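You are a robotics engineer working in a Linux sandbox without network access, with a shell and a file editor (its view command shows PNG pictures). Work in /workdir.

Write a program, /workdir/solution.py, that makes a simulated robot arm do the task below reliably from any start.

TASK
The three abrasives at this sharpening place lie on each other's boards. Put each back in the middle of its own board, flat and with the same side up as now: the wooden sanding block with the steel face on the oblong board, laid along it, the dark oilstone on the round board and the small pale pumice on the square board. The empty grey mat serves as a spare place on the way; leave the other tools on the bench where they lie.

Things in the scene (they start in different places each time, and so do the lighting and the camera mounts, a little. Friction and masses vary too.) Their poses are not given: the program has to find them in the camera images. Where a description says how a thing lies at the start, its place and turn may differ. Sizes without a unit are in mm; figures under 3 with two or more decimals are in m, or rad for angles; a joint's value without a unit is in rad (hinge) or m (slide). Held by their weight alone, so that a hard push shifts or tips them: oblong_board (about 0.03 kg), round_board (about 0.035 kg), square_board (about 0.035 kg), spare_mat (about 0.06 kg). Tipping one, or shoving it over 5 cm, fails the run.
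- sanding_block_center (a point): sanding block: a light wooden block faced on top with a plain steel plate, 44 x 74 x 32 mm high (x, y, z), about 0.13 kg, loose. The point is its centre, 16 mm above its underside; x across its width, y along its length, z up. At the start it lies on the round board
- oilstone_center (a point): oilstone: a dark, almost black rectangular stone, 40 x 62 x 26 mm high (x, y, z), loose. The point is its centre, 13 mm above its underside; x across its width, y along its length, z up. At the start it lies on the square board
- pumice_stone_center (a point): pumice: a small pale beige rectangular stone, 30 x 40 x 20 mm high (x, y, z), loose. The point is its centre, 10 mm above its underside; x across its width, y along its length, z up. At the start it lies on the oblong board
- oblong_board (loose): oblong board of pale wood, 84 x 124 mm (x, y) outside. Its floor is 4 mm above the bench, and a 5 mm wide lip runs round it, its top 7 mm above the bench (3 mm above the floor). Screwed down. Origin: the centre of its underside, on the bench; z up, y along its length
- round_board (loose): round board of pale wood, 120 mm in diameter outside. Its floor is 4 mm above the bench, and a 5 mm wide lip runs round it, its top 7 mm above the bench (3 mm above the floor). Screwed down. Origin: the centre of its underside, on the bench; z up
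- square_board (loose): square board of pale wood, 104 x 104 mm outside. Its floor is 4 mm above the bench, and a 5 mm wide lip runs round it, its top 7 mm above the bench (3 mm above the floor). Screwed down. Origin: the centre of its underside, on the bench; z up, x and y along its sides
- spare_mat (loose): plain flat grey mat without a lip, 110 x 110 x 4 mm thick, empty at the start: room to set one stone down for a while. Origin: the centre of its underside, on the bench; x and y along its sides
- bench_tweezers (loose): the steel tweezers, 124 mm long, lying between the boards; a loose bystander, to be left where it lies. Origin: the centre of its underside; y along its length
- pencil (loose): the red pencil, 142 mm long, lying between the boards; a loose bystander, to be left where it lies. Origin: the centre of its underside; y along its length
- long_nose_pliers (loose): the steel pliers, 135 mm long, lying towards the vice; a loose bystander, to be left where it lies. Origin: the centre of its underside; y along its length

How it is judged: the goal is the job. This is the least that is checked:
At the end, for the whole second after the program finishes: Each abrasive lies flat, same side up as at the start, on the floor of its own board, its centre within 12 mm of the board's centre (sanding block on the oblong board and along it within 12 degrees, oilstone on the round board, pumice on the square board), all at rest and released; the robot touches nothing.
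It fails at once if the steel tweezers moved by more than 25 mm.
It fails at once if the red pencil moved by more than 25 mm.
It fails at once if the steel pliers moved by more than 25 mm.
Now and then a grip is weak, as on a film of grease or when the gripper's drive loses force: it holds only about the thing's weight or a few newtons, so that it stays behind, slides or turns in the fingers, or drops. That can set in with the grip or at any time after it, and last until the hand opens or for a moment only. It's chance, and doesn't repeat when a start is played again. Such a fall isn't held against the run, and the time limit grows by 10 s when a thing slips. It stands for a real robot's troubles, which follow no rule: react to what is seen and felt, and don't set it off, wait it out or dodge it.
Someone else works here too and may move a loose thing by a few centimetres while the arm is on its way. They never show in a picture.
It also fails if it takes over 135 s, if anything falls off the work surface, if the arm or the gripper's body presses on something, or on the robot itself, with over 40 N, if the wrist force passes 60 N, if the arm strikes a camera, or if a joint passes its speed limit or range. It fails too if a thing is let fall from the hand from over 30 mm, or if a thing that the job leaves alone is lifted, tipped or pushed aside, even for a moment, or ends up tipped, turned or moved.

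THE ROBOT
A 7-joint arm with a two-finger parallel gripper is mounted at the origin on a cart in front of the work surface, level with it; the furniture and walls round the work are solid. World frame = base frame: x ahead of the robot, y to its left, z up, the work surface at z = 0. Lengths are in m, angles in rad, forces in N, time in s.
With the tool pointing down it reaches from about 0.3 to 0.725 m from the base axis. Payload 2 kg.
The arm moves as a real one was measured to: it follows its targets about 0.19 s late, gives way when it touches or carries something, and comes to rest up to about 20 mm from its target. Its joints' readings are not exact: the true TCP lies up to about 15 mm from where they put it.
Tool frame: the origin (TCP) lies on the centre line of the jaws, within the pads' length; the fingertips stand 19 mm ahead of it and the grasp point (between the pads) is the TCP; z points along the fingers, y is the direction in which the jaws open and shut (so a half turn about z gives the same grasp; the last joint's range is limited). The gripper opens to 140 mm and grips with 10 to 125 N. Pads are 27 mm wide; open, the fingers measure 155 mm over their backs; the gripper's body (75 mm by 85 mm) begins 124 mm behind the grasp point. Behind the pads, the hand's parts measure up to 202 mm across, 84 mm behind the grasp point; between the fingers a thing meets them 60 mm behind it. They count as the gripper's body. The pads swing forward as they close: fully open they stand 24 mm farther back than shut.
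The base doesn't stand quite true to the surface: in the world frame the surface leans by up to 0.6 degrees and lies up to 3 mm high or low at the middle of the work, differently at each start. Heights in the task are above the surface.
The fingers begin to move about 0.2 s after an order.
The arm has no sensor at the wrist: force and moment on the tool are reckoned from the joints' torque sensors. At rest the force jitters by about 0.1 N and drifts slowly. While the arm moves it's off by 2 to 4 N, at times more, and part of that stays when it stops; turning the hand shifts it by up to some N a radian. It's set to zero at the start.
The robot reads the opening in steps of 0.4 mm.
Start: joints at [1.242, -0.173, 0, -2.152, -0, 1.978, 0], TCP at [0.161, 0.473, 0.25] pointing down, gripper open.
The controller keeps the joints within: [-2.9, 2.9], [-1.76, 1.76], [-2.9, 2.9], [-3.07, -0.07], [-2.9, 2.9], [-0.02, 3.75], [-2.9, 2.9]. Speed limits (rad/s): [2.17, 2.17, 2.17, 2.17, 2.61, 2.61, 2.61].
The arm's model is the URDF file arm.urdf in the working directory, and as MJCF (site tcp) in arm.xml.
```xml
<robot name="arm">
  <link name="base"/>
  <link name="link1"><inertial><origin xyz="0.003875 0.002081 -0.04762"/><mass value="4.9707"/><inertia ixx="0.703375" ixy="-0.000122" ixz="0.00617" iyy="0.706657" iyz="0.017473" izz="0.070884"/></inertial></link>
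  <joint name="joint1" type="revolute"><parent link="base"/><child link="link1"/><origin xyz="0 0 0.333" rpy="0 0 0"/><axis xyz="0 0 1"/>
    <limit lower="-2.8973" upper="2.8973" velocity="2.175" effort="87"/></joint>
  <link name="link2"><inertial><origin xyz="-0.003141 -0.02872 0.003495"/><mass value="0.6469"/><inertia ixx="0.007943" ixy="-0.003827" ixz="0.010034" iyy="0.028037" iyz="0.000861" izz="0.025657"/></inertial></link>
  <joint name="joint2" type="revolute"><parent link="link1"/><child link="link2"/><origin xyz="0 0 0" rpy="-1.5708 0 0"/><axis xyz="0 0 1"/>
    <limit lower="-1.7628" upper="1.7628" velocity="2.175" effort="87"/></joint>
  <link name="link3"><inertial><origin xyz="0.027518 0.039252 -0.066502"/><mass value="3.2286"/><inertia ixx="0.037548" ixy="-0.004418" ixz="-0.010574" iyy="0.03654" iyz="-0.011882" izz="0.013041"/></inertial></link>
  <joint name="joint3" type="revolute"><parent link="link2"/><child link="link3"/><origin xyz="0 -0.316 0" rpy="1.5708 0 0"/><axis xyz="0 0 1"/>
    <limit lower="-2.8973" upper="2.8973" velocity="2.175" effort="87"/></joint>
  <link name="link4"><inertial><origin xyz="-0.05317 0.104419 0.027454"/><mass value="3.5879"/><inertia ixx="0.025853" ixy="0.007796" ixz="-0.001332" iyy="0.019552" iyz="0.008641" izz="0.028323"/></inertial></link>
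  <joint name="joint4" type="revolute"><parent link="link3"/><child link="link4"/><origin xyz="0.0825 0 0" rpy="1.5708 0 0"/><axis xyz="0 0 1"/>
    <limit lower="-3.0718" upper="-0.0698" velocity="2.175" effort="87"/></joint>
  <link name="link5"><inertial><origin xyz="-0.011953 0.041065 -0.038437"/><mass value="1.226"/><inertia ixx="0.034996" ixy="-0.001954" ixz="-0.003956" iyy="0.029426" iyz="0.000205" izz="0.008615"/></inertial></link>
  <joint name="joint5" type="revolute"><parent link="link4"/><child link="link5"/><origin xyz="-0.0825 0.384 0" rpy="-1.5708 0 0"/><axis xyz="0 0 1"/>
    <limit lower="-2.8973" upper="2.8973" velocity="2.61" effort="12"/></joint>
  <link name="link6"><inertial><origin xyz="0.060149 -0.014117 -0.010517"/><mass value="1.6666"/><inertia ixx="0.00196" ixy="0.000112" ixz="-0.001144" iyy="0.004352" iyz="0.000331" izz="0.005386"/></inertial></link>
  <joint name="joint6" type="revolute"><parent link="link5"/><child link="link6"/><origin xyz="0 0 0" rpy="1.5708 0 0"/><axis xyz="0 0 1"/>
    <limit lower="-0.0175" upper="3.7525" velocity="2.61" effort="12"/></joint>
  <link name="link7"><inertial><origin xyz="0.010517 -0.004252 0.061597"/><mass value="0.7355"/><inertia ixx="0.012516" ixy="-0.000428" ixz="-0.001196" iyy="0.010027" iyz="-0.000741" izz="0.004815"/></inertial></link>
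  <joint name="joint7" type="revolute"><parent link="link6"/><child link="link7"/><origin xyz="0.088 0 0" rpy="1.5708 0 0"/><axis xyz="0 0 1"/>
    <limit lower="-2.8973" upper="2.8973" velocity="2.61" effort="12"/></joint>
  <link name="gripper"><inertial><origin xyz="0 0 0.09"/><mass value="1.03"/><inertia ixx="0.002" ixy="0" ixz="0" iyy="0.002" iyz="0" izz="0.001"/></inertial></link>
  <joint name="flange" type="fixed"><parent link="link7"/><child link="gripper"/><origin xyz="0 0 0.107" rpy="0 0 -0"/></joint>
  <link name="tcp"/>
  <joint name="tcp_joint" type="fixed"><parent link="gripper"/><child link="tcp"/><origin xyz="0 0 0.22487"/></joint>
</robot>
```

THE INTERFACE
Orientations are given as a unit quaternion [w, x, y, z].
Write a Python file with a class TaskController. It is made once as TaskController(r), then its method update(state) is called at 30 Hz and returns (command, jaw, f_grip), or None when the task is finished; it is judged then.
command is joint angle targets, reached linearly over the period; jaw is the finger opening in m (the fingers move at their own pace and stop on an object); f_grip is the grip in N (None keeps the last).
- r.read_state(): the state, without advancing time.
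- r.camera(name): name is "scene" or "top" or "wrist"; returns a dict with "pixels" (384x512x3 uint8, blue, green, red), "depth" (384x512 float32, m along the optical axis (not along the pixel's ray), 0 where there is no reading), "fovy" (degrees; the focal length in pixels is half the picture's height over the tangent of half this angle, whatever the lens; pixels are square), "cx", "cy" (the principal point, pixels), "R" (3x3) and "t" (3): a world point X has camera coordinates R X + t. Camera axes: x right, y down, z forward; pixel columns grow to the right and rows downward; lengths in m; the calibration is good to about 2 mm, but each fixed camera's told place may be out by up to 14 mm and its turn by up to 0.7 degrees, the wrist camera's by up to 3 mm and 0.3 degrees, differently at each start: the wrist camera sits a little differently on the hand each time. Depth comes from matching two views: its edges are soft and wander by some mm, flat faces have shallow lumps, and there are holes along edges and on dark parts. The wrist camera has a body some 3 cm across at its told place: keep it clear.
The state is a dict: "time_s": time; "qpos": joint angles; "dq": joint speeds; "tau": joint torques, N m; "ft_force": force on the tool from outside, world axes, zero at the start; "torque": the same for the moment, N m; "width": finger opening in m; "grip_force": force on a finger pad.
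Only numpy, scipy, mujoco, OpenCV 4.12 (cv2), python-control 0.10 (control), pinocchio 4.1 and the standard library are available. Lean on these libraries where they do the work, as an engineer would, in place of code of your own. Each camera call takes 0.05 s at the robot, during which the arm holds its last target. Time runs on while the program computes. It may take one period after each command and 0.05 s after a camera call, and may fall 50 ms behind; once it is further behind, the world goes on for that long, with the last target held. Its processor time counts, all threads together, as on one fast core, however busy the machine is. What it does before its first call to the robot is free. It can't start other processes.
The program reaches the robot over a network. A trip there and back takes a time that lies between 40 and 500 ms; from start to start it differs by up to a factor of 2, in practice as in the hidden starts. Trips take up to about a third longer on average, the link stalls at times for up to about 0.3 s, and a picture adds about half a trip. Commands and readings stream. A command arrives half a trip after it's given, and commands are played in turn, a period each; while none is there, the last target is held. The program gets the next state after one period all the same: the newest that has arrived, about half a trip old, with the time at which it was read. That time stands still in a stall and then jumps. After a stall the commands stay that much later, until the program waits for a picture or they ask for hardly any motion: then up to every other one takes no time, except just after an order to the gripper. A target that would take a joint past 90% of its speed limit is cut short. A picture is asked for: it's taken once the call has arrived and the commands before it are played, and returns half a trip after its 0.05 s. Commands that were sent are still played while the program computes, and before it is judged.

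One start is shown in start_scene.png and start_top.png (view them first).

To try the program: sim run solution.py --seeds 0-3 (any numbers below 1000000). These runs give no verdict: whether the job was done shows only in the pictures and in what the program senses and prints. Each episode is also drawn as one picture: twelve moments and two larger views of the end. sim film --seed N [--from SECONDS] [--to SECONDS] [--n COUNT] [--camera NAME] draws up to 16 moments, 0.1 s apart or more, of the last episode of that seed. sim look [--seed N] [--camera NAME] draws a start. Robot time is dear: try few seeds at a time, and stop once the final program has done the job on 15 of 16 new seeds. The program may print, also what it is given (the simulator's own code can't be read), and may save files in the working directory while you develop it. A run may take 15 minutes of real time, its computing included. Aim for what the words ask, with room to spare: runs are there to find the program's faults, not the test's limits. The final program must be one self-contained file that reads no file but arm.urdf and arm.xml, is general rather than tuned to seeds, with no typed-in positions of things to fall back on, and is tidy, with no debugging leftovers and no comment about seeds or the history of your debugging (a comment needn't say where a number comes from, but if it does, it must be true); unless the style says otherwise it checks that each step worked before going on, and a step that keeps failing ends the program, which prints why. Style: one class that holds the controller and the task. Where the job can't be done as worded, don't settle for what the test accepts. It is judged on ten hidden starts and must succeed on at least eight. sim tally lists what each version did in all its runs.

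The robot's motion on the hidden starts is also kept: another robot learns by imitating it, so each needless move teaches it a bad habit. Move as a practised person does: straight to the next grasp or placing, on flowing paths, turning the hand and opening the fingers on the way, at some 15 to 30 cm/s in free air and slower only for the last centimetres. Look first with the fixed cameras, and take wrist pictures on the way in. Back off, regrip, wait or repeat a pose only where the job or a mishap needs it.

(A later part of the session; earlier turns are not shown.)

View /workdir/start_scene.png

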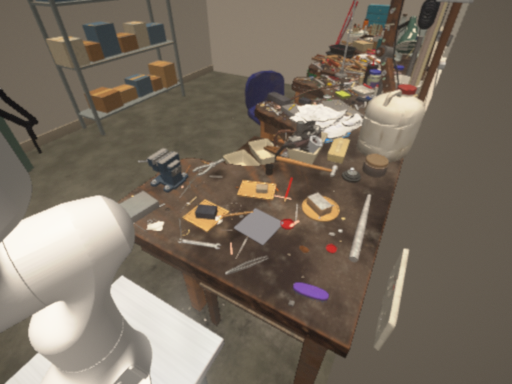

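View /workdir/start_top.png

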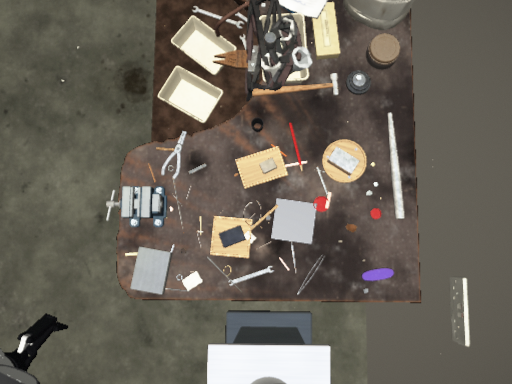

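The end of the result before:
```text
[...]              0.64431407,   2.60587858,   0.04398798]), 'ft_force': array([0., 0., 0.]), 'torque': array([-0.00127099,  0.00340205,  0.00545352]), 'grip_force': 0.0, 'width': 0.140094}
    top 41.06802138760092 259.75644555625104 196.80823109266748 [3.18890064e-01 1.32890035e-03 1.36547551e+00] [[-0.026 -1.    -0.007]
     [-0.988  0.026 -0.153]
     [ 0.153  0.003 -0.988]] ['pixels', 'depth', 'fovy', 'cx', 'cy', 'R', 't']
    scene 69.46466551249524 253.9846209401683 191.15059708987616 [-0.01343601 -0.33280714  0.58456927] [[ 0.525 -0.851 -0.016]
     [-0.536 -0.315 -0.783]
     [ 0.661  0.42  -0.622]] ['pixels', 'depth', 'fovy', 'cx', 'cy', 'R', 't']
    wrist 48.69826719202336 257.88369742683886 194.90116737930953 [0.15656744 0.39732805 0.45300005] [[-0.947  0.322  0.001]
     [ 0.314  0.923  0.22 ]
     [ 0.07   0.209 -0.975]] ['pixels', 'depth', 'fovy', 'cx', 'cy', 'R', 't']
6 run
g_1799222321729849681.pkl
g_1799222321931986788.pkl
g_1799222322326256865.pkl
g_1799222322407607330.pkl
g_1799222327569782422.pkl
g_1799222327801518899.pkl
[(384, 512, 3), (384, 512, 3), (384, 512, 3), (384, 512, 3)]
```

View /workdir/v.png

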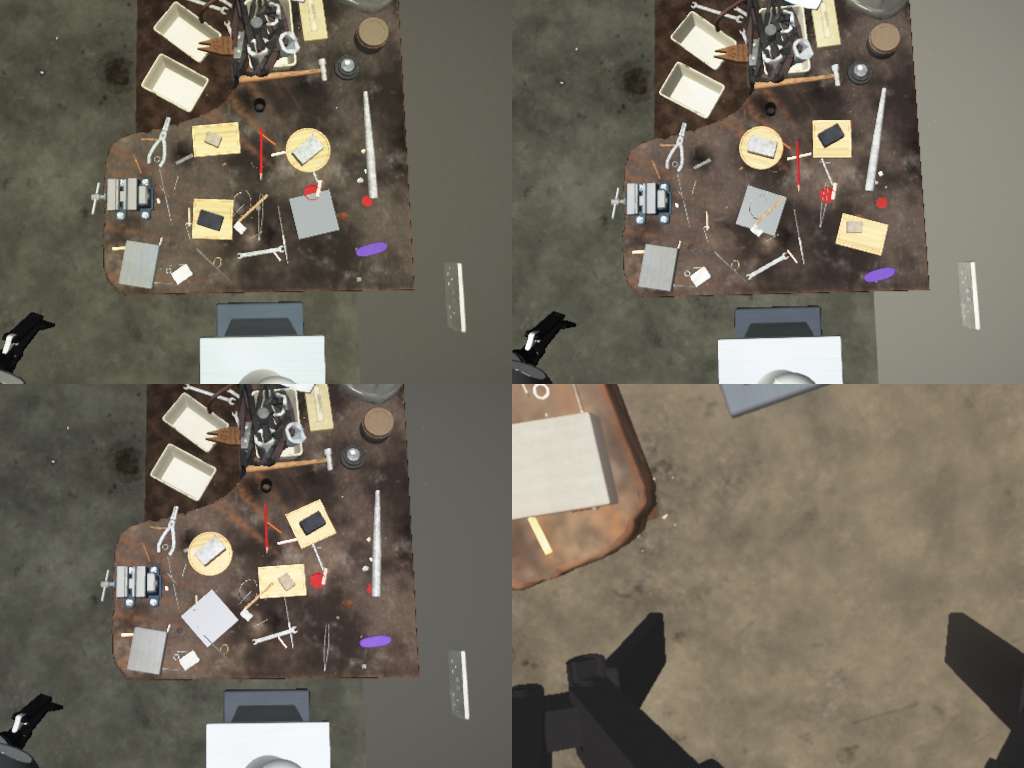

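```bash
cd /workdir; cat > v1.py <<'E'
import pickle,glob,cv2,numpy as np
def cloud(c):
    h,w=c['depth'].shape; f=h/2/np.tan(np.radians(c['fovy'])/2)
    u,v=np.meshgrid(np.arange(w),np.arange(h)); d=c['depth']
    P=np.stack([(u-c['cx'])/f*d,(v-c['cy'])/f*d,d],-1)
    return (P-c['t'])@np.array(c['R'])
rows=[]
for fn in sorted(glob.glob('data/g_*'))[:6]:
    d=pickle.load(open(fn,'rb')); c=d['top']; X=cloud(c)
    z=X[...,2]; sl=np.s_[95:300,130:430]
    m=(abs(z)<0.03)&(c['depth']>0); m[:120]=0;m[290:]=0
    A=np.c_[X[m][:,:2],np.ones(m.sum())]; zz=z[m]; k=np.ones(len(zz),bool)
    for i in range(5):
        p=np.linalg.lstsq(A[k],zz[k],rcond=None)[0]; r=zz-A@p; k=abs(r)<2*r[k].std()
    print(p,r[k].std(), (c['depth']-d['top2']['depth'])[m&(d['top2']['depth']>0)].std())
    hh=z-(X[...,0]*p[0]+X[...,1]*p[1]+p[2])
    im=cv2.applyColorMap(np.clip((hh+0.01)/0.05*255,0,255).astype('u1'),cv2.COLORMAP_JET); im[c['depth']==0]=0
    rows.append(cv2.resize(np.hstack([c['pixels'][sl],im[sl]]),None,fx=3,fy=3,interpolation=cv2.INTER_CUBIC))
cv2.imwrite('v.png',np.vstack(rows[:3]));cv2.imwrite('v2.png',np.vstack(rows[3:]))
E
python3 v1.py
```

View /workdir/v.png

View /workdir/v2.png

```text
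[0.0051016  0.01174315 0.0096854 ] 0.002706749548866179 0.0047686026
[-0.01044052  0.00849061  0.00130339] 0.0028222206709047314 0.0044761514
[-0.00158227  0.00722466  0.00576594] 0.0027169596648355457 0.004455933
[ 0.00787979 -0.00435778 -0.00102353] 0.002739312189751992 0.0046247705
[-0.00968293  0.00184411  0.00194129] 0.00278130767468463 0.004421226
[-0.000302    0.01012279 -0.00851002] 0.0029066698711735233 0.004519267
```

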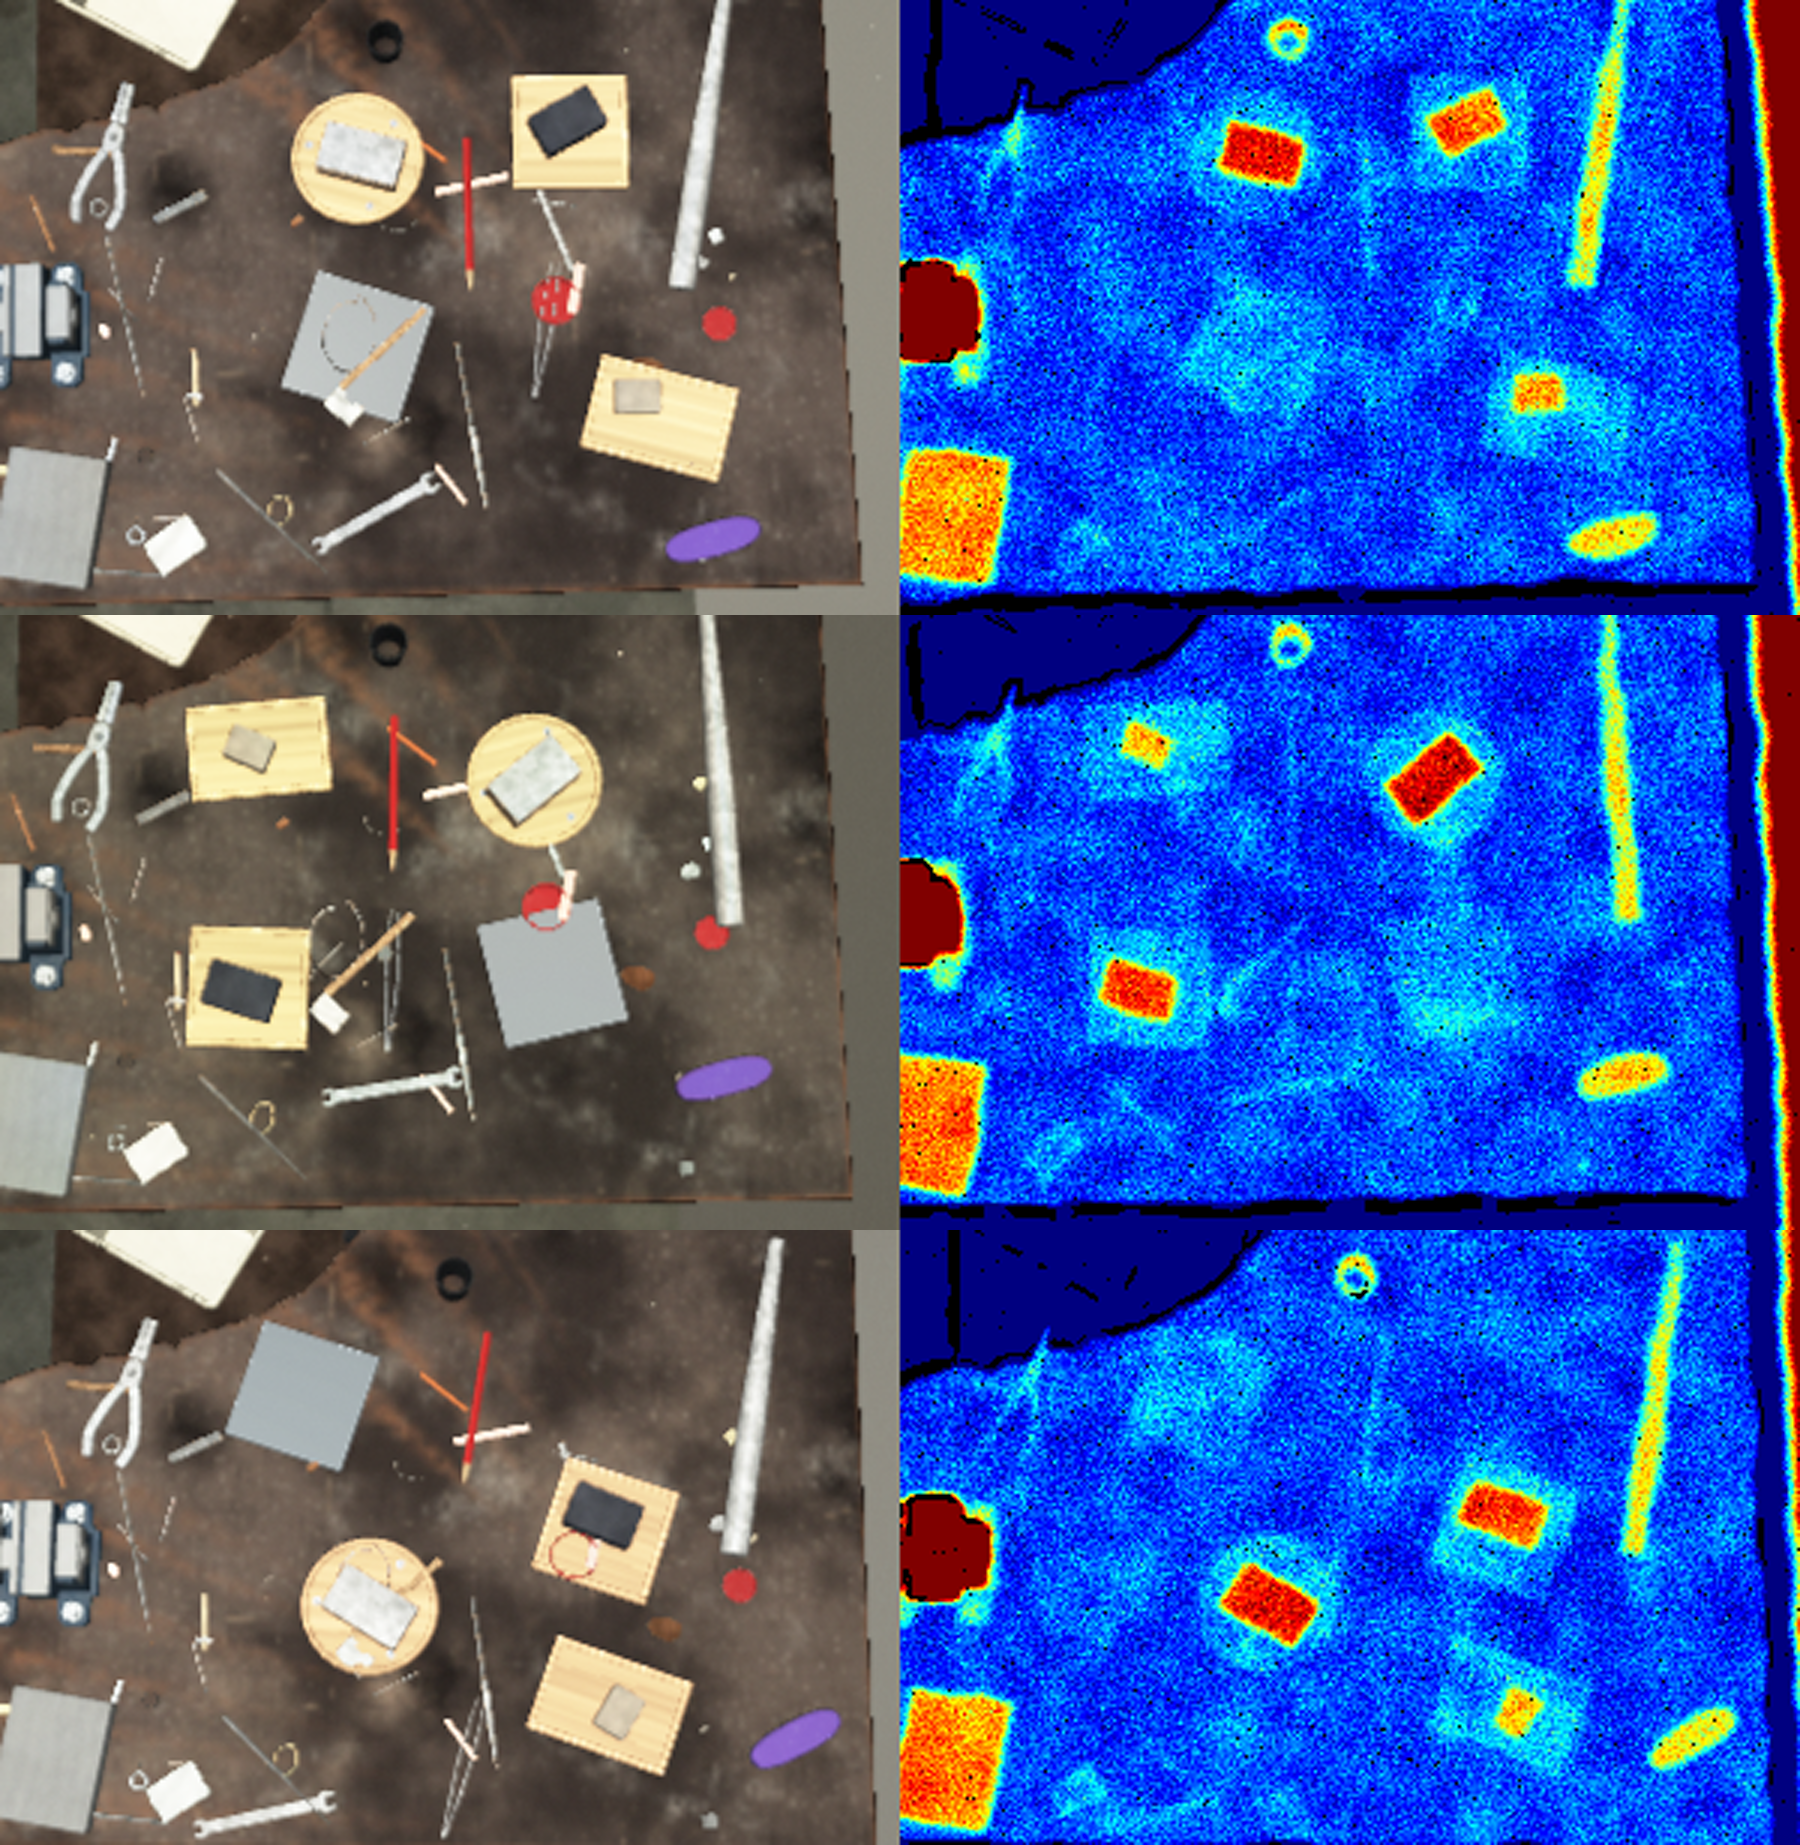

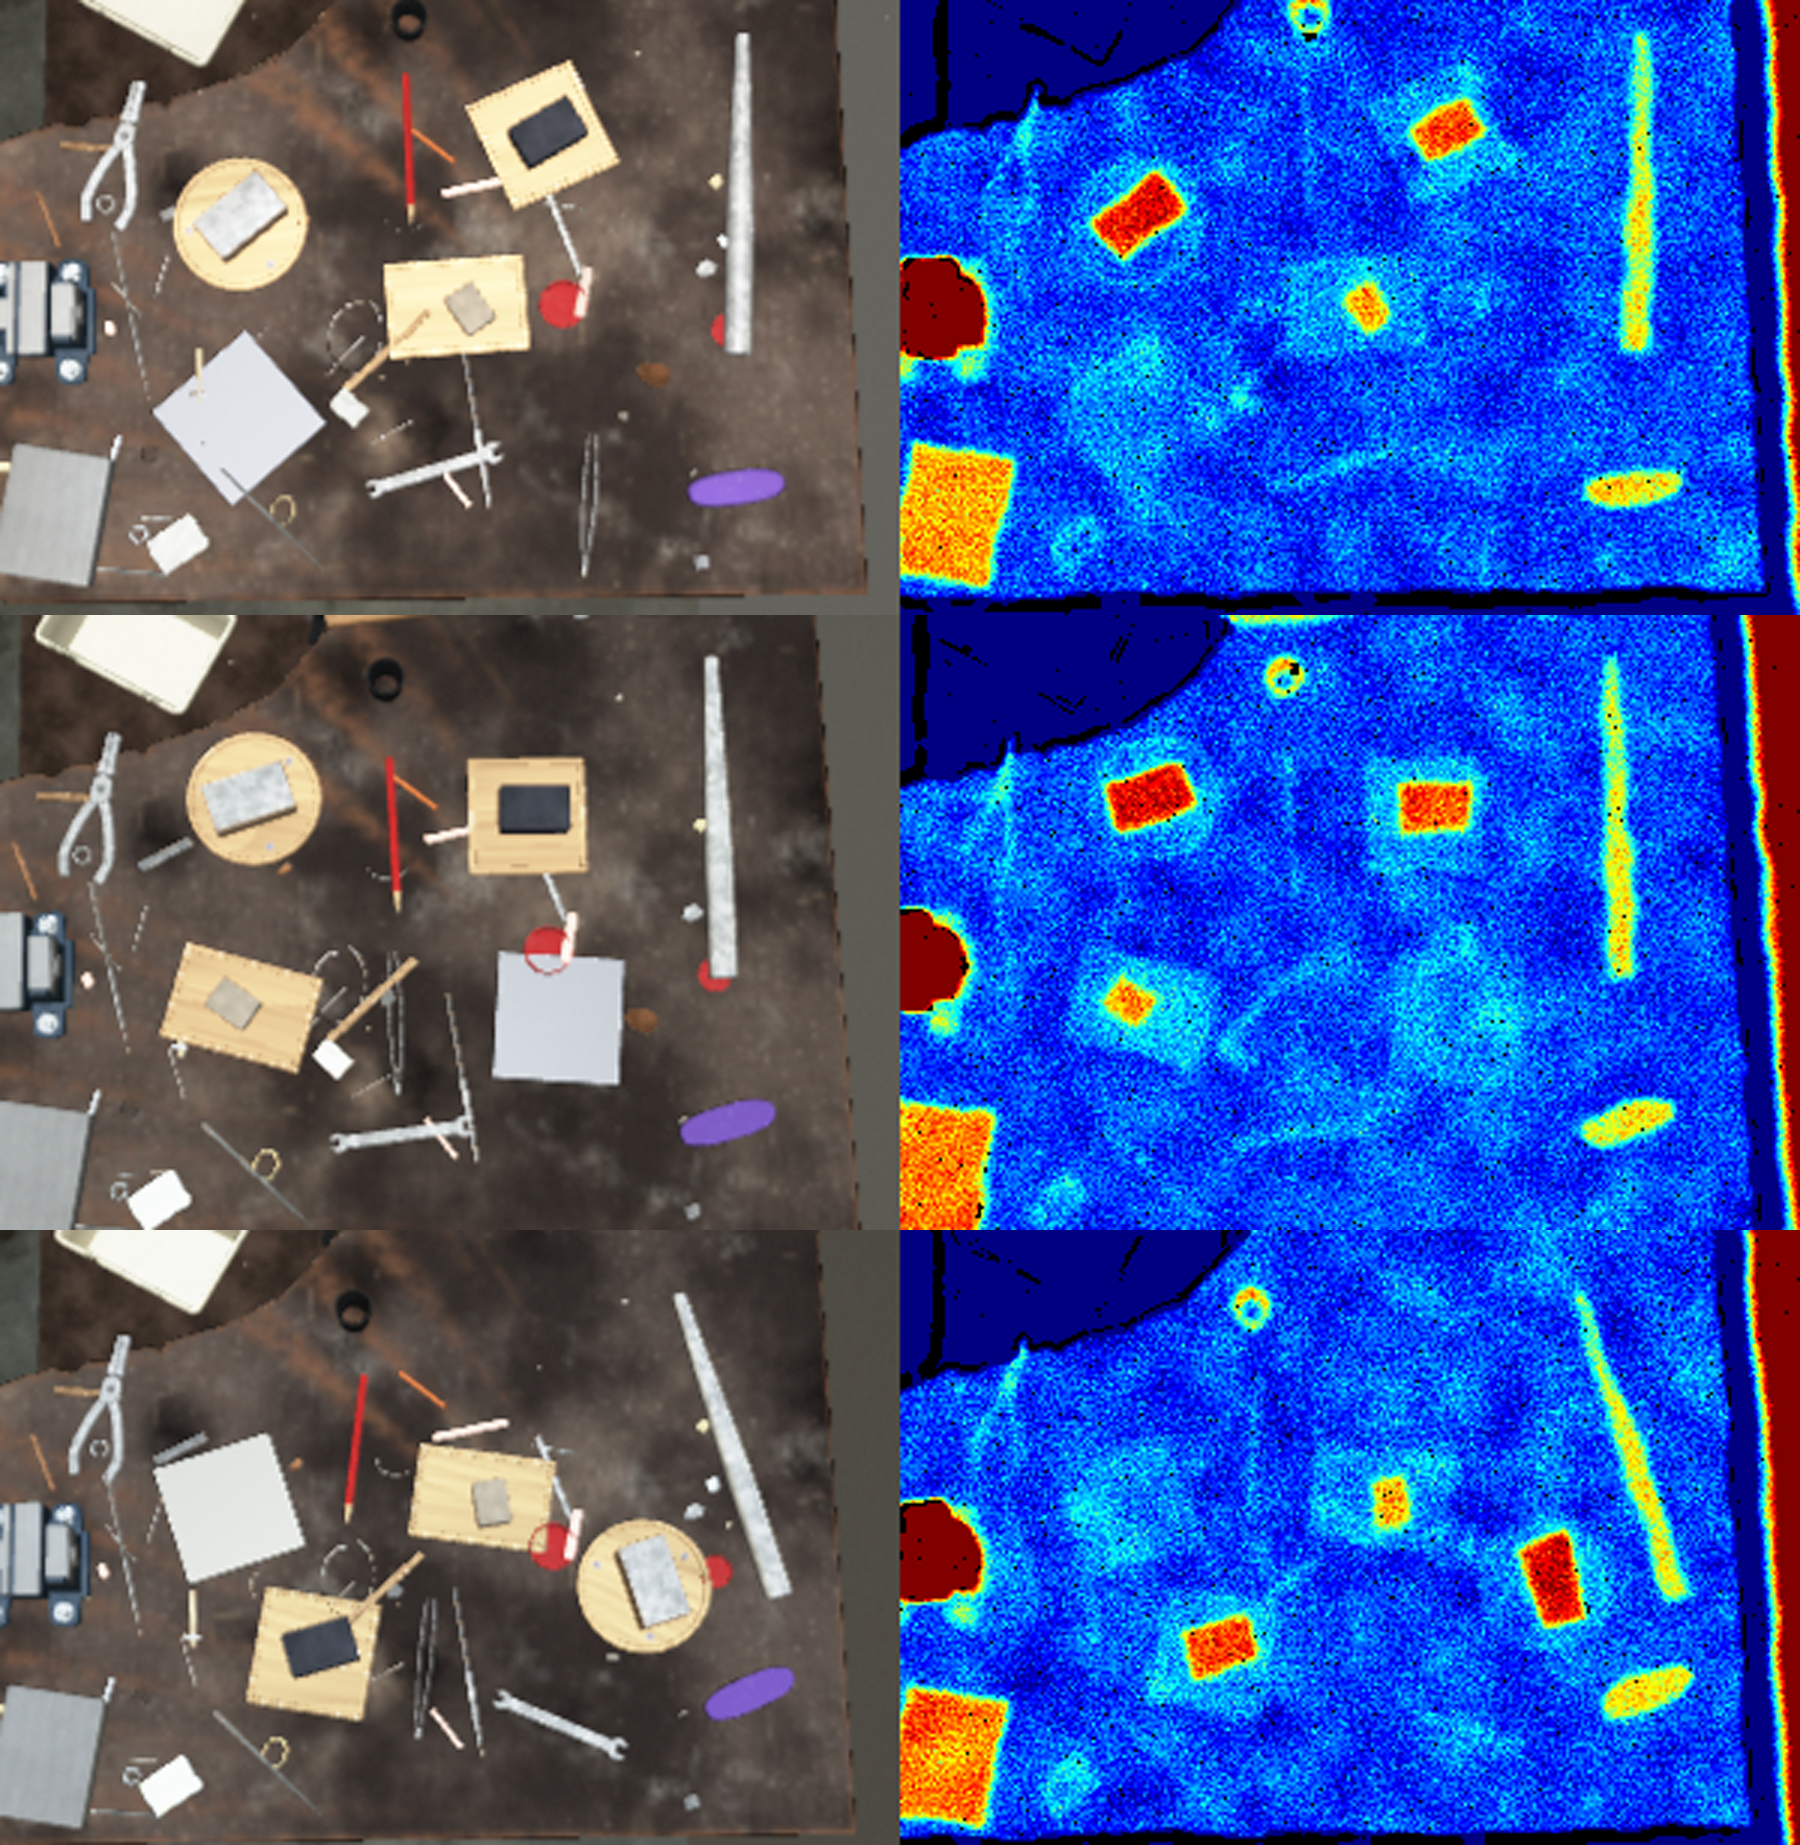

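```bash
cd /workdir; cat > probe.py <<'E'
import numpy as np, pickle, time, mujoco, cv2
from scipy.spatial.transform import Rotation as Rot
class TaskController:
    def __init__(s,r):
        s.r=r; s.m=mujoco.MjModel.from_xml_path('arm.xml'); s.d=mujoco.MjData(s.m); s.log=[]; s.pics=[]; s.g=s.run(); s.jaw=.14
    def fk(s,q):
        s.d.qpos[:]=q; mujoco.mj_kinematics(s.m,s.d); mujoco.mj_comPos(s.m,s.d)
        J=np.zeros((6,7)); mujoco.mj_jacSite(s.m,s.d,J[:3],J[3:],0)
        return s.d.site_xpos[0].copy(), s.d.site_xmat[0].reshape(3,3).copy(),J
    def ik(s,p,yaw,q):
        Rd=Rot.from_euler('xz',[np.pi,yaw]).as_matrix(); q=q.copy()
        for i in range(4):
            x,R,J=s.fk(q); e=np.r_[p-x,Rot.from_matrix(Rd@R.T).as_rotvec(),-q[2]]
            q+=np.linalg.solve(np.vstack([J,np.eye(7)[2]]),e)
        return q
    def move(s,p,yaw,T):
        a=s.pose.copy(); b=np.r_[p,yaw]; n=int(T*30)
        for i in range(1,n+1):
            u=i/n; u=u**3*(10-15*u+6*u*u); s.pose=a+(b-a)*u; s.q=s.ik(s.pose[:3],s.pose[3],s.q); yield
    def wait(s,T):
        for i in range(int(T*30)): yield
    def pic(s,n='wrist'):
        c=s.r.camera(n); s.pics.append((len(s.log),n,c,s.r.read_state()))
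    def run(s):
        s.q=s.st['qpos'].copy(); p,R,_=s.fk(s.q); s.pose=np.r_[p,np.arctan2(R[1,0],R[0,0])]
        s.pic('top'); s.pic('scene'); s.pic()
        s.jaw=.075
        for p,y,T in [((.45,.1,.2),0,2.5),((.45,.1,.1),0,1),((.45,.1,.07),0,1),((.6,.08,.1),1.2,1.5),((.6,.08,.07),1.2,1),((.6,-.14,.1),-1.2,2),((.6,-.14,.07),-1.2,1),((.42,-.17,.1),0.3,1.5),((.42,-.17,.07),0.3,1),((.43,-.17,.07),0.3,1),((.43,-.16,.07),0.3,1),((.43,-.16,.08),0.3,1),((.5,0,.12),-1.5,1.5)]:
            yield from s.move(np.array(p),y,T); s.pic(); yield from s.wait(.9); s.pic()
        s.pic('top'); s.pic('scene')
        for j in (.14,.1,.06,.044,.03,0):
            s.jaw=j; yield from s.wait(1.); s.pic()
    def update(s,st):
        s.st=st
        try: next(s.g)
        except StopIteration:
            pickle.dump((s.log,s.pics),open('data/p_%d.pkl'%time.time_ns(),'wb')); return None
        s.log.append((st,s.q.copy(),s.jaw)); return s.q,s.jaw,40
E
sim run probe.py --seeds 1-2; ls data pics
cat > a1.py <<'E'
import pickle,glob,numpy as np,mujoco,cv2,matplotlib.pyplot as plt
from probe import TaskController as T
t=T(None)
fs=sorted(glob.glob('data/p_*'))
log,pics=pickle.load(open(fs[0],'rb'))
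ts=np.array([l[0]['time_s'] for l in log]);q=np.array([l[0]['qpos'] for l in log]);qd=np.array([l[1] for l in log])
fig,a=plt.subplots(6,2,figsize=(20,18));a=a.ravel()
for j in range(7): a[j].plot(qd[:,j]-q[:,j]);a[j].grid();a[j].set_ylim(-.06,.06); b=a[j].twinx();b.plot(qd[:,j],'r')
x=np.array([t.fk(v)[0] for v in q]);xd=np.array([t.fk(v)[0] for v in qd])
a[7].plot(xd-x);a[7].set_ylim(-.03,.03);a[7].grid()
a[8].plot([l[0]['ft_force'] for l in log]);a[9].plot(ts-np.arange(len(ts))/30);a[10].plot([l[0]['width'] for l in log]);a[10].plot([l[2] for l in log]);a[11].plot([l[0]['grip_force'] for l in log])
plt.tight_layout();plt.savefig('v.png',dpi=90)
w=[p for p in pics if p[1]=='wrist']
ims=[]
for i in (2,3,4,6,8,12,16,29):
    c=w[i][2]; d=cv2.applyColorMap(np.clip((c['depth']-.15)/.2*255,0,255).astype('u1'),cv2.COLORMAP_JET); d[c['depth']==0]=0
    ims.append(np.hstack([c['pixels'],d]))
cv2.imwrite('v2.png',np.vstack([np.hstack(ims[i:i+2]) for i in range(0,8,2)]))
E
python3 a1.py
```

View /workdir/v.png

View /workdir/v2.png

```text
seed 1: ran (51.51 s, 0.06 s of it while the program computed)
  peaks (forces smoothed over 0.04 s; joint_speed as a share of its limit): {'wrist_N': 1.27, 'joint_speed': 0.81}
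seed 2: ran (48.15 s, 0.11 s of it while the program computed)
  peaks (forces smoothed over 0.04 s; joint_speed as a share of its limit): {'wrist_N': 1.53, 'joint_speed': 0.81}
seed 1 drawn, picture: /workdir/pics/film_8_1.png
seed 2 drawn, picture: /workdir/pics/film_8_2.png
2 run
data:
g_1799222321729849681.pkl
g_1799222321931986788.pkl
g_1799222322326256865.pkl
g_1799222322407607330.pkl
g_1799222327569782422.pkl
g_1799222327801518899.pkl
p_1799222448724653661.pkl
p_1799222449340694814.pkl

pics:
film_8_1.png
film_8_2.png
look_1.png
look_2.png
look_3.png
look_4.png
```

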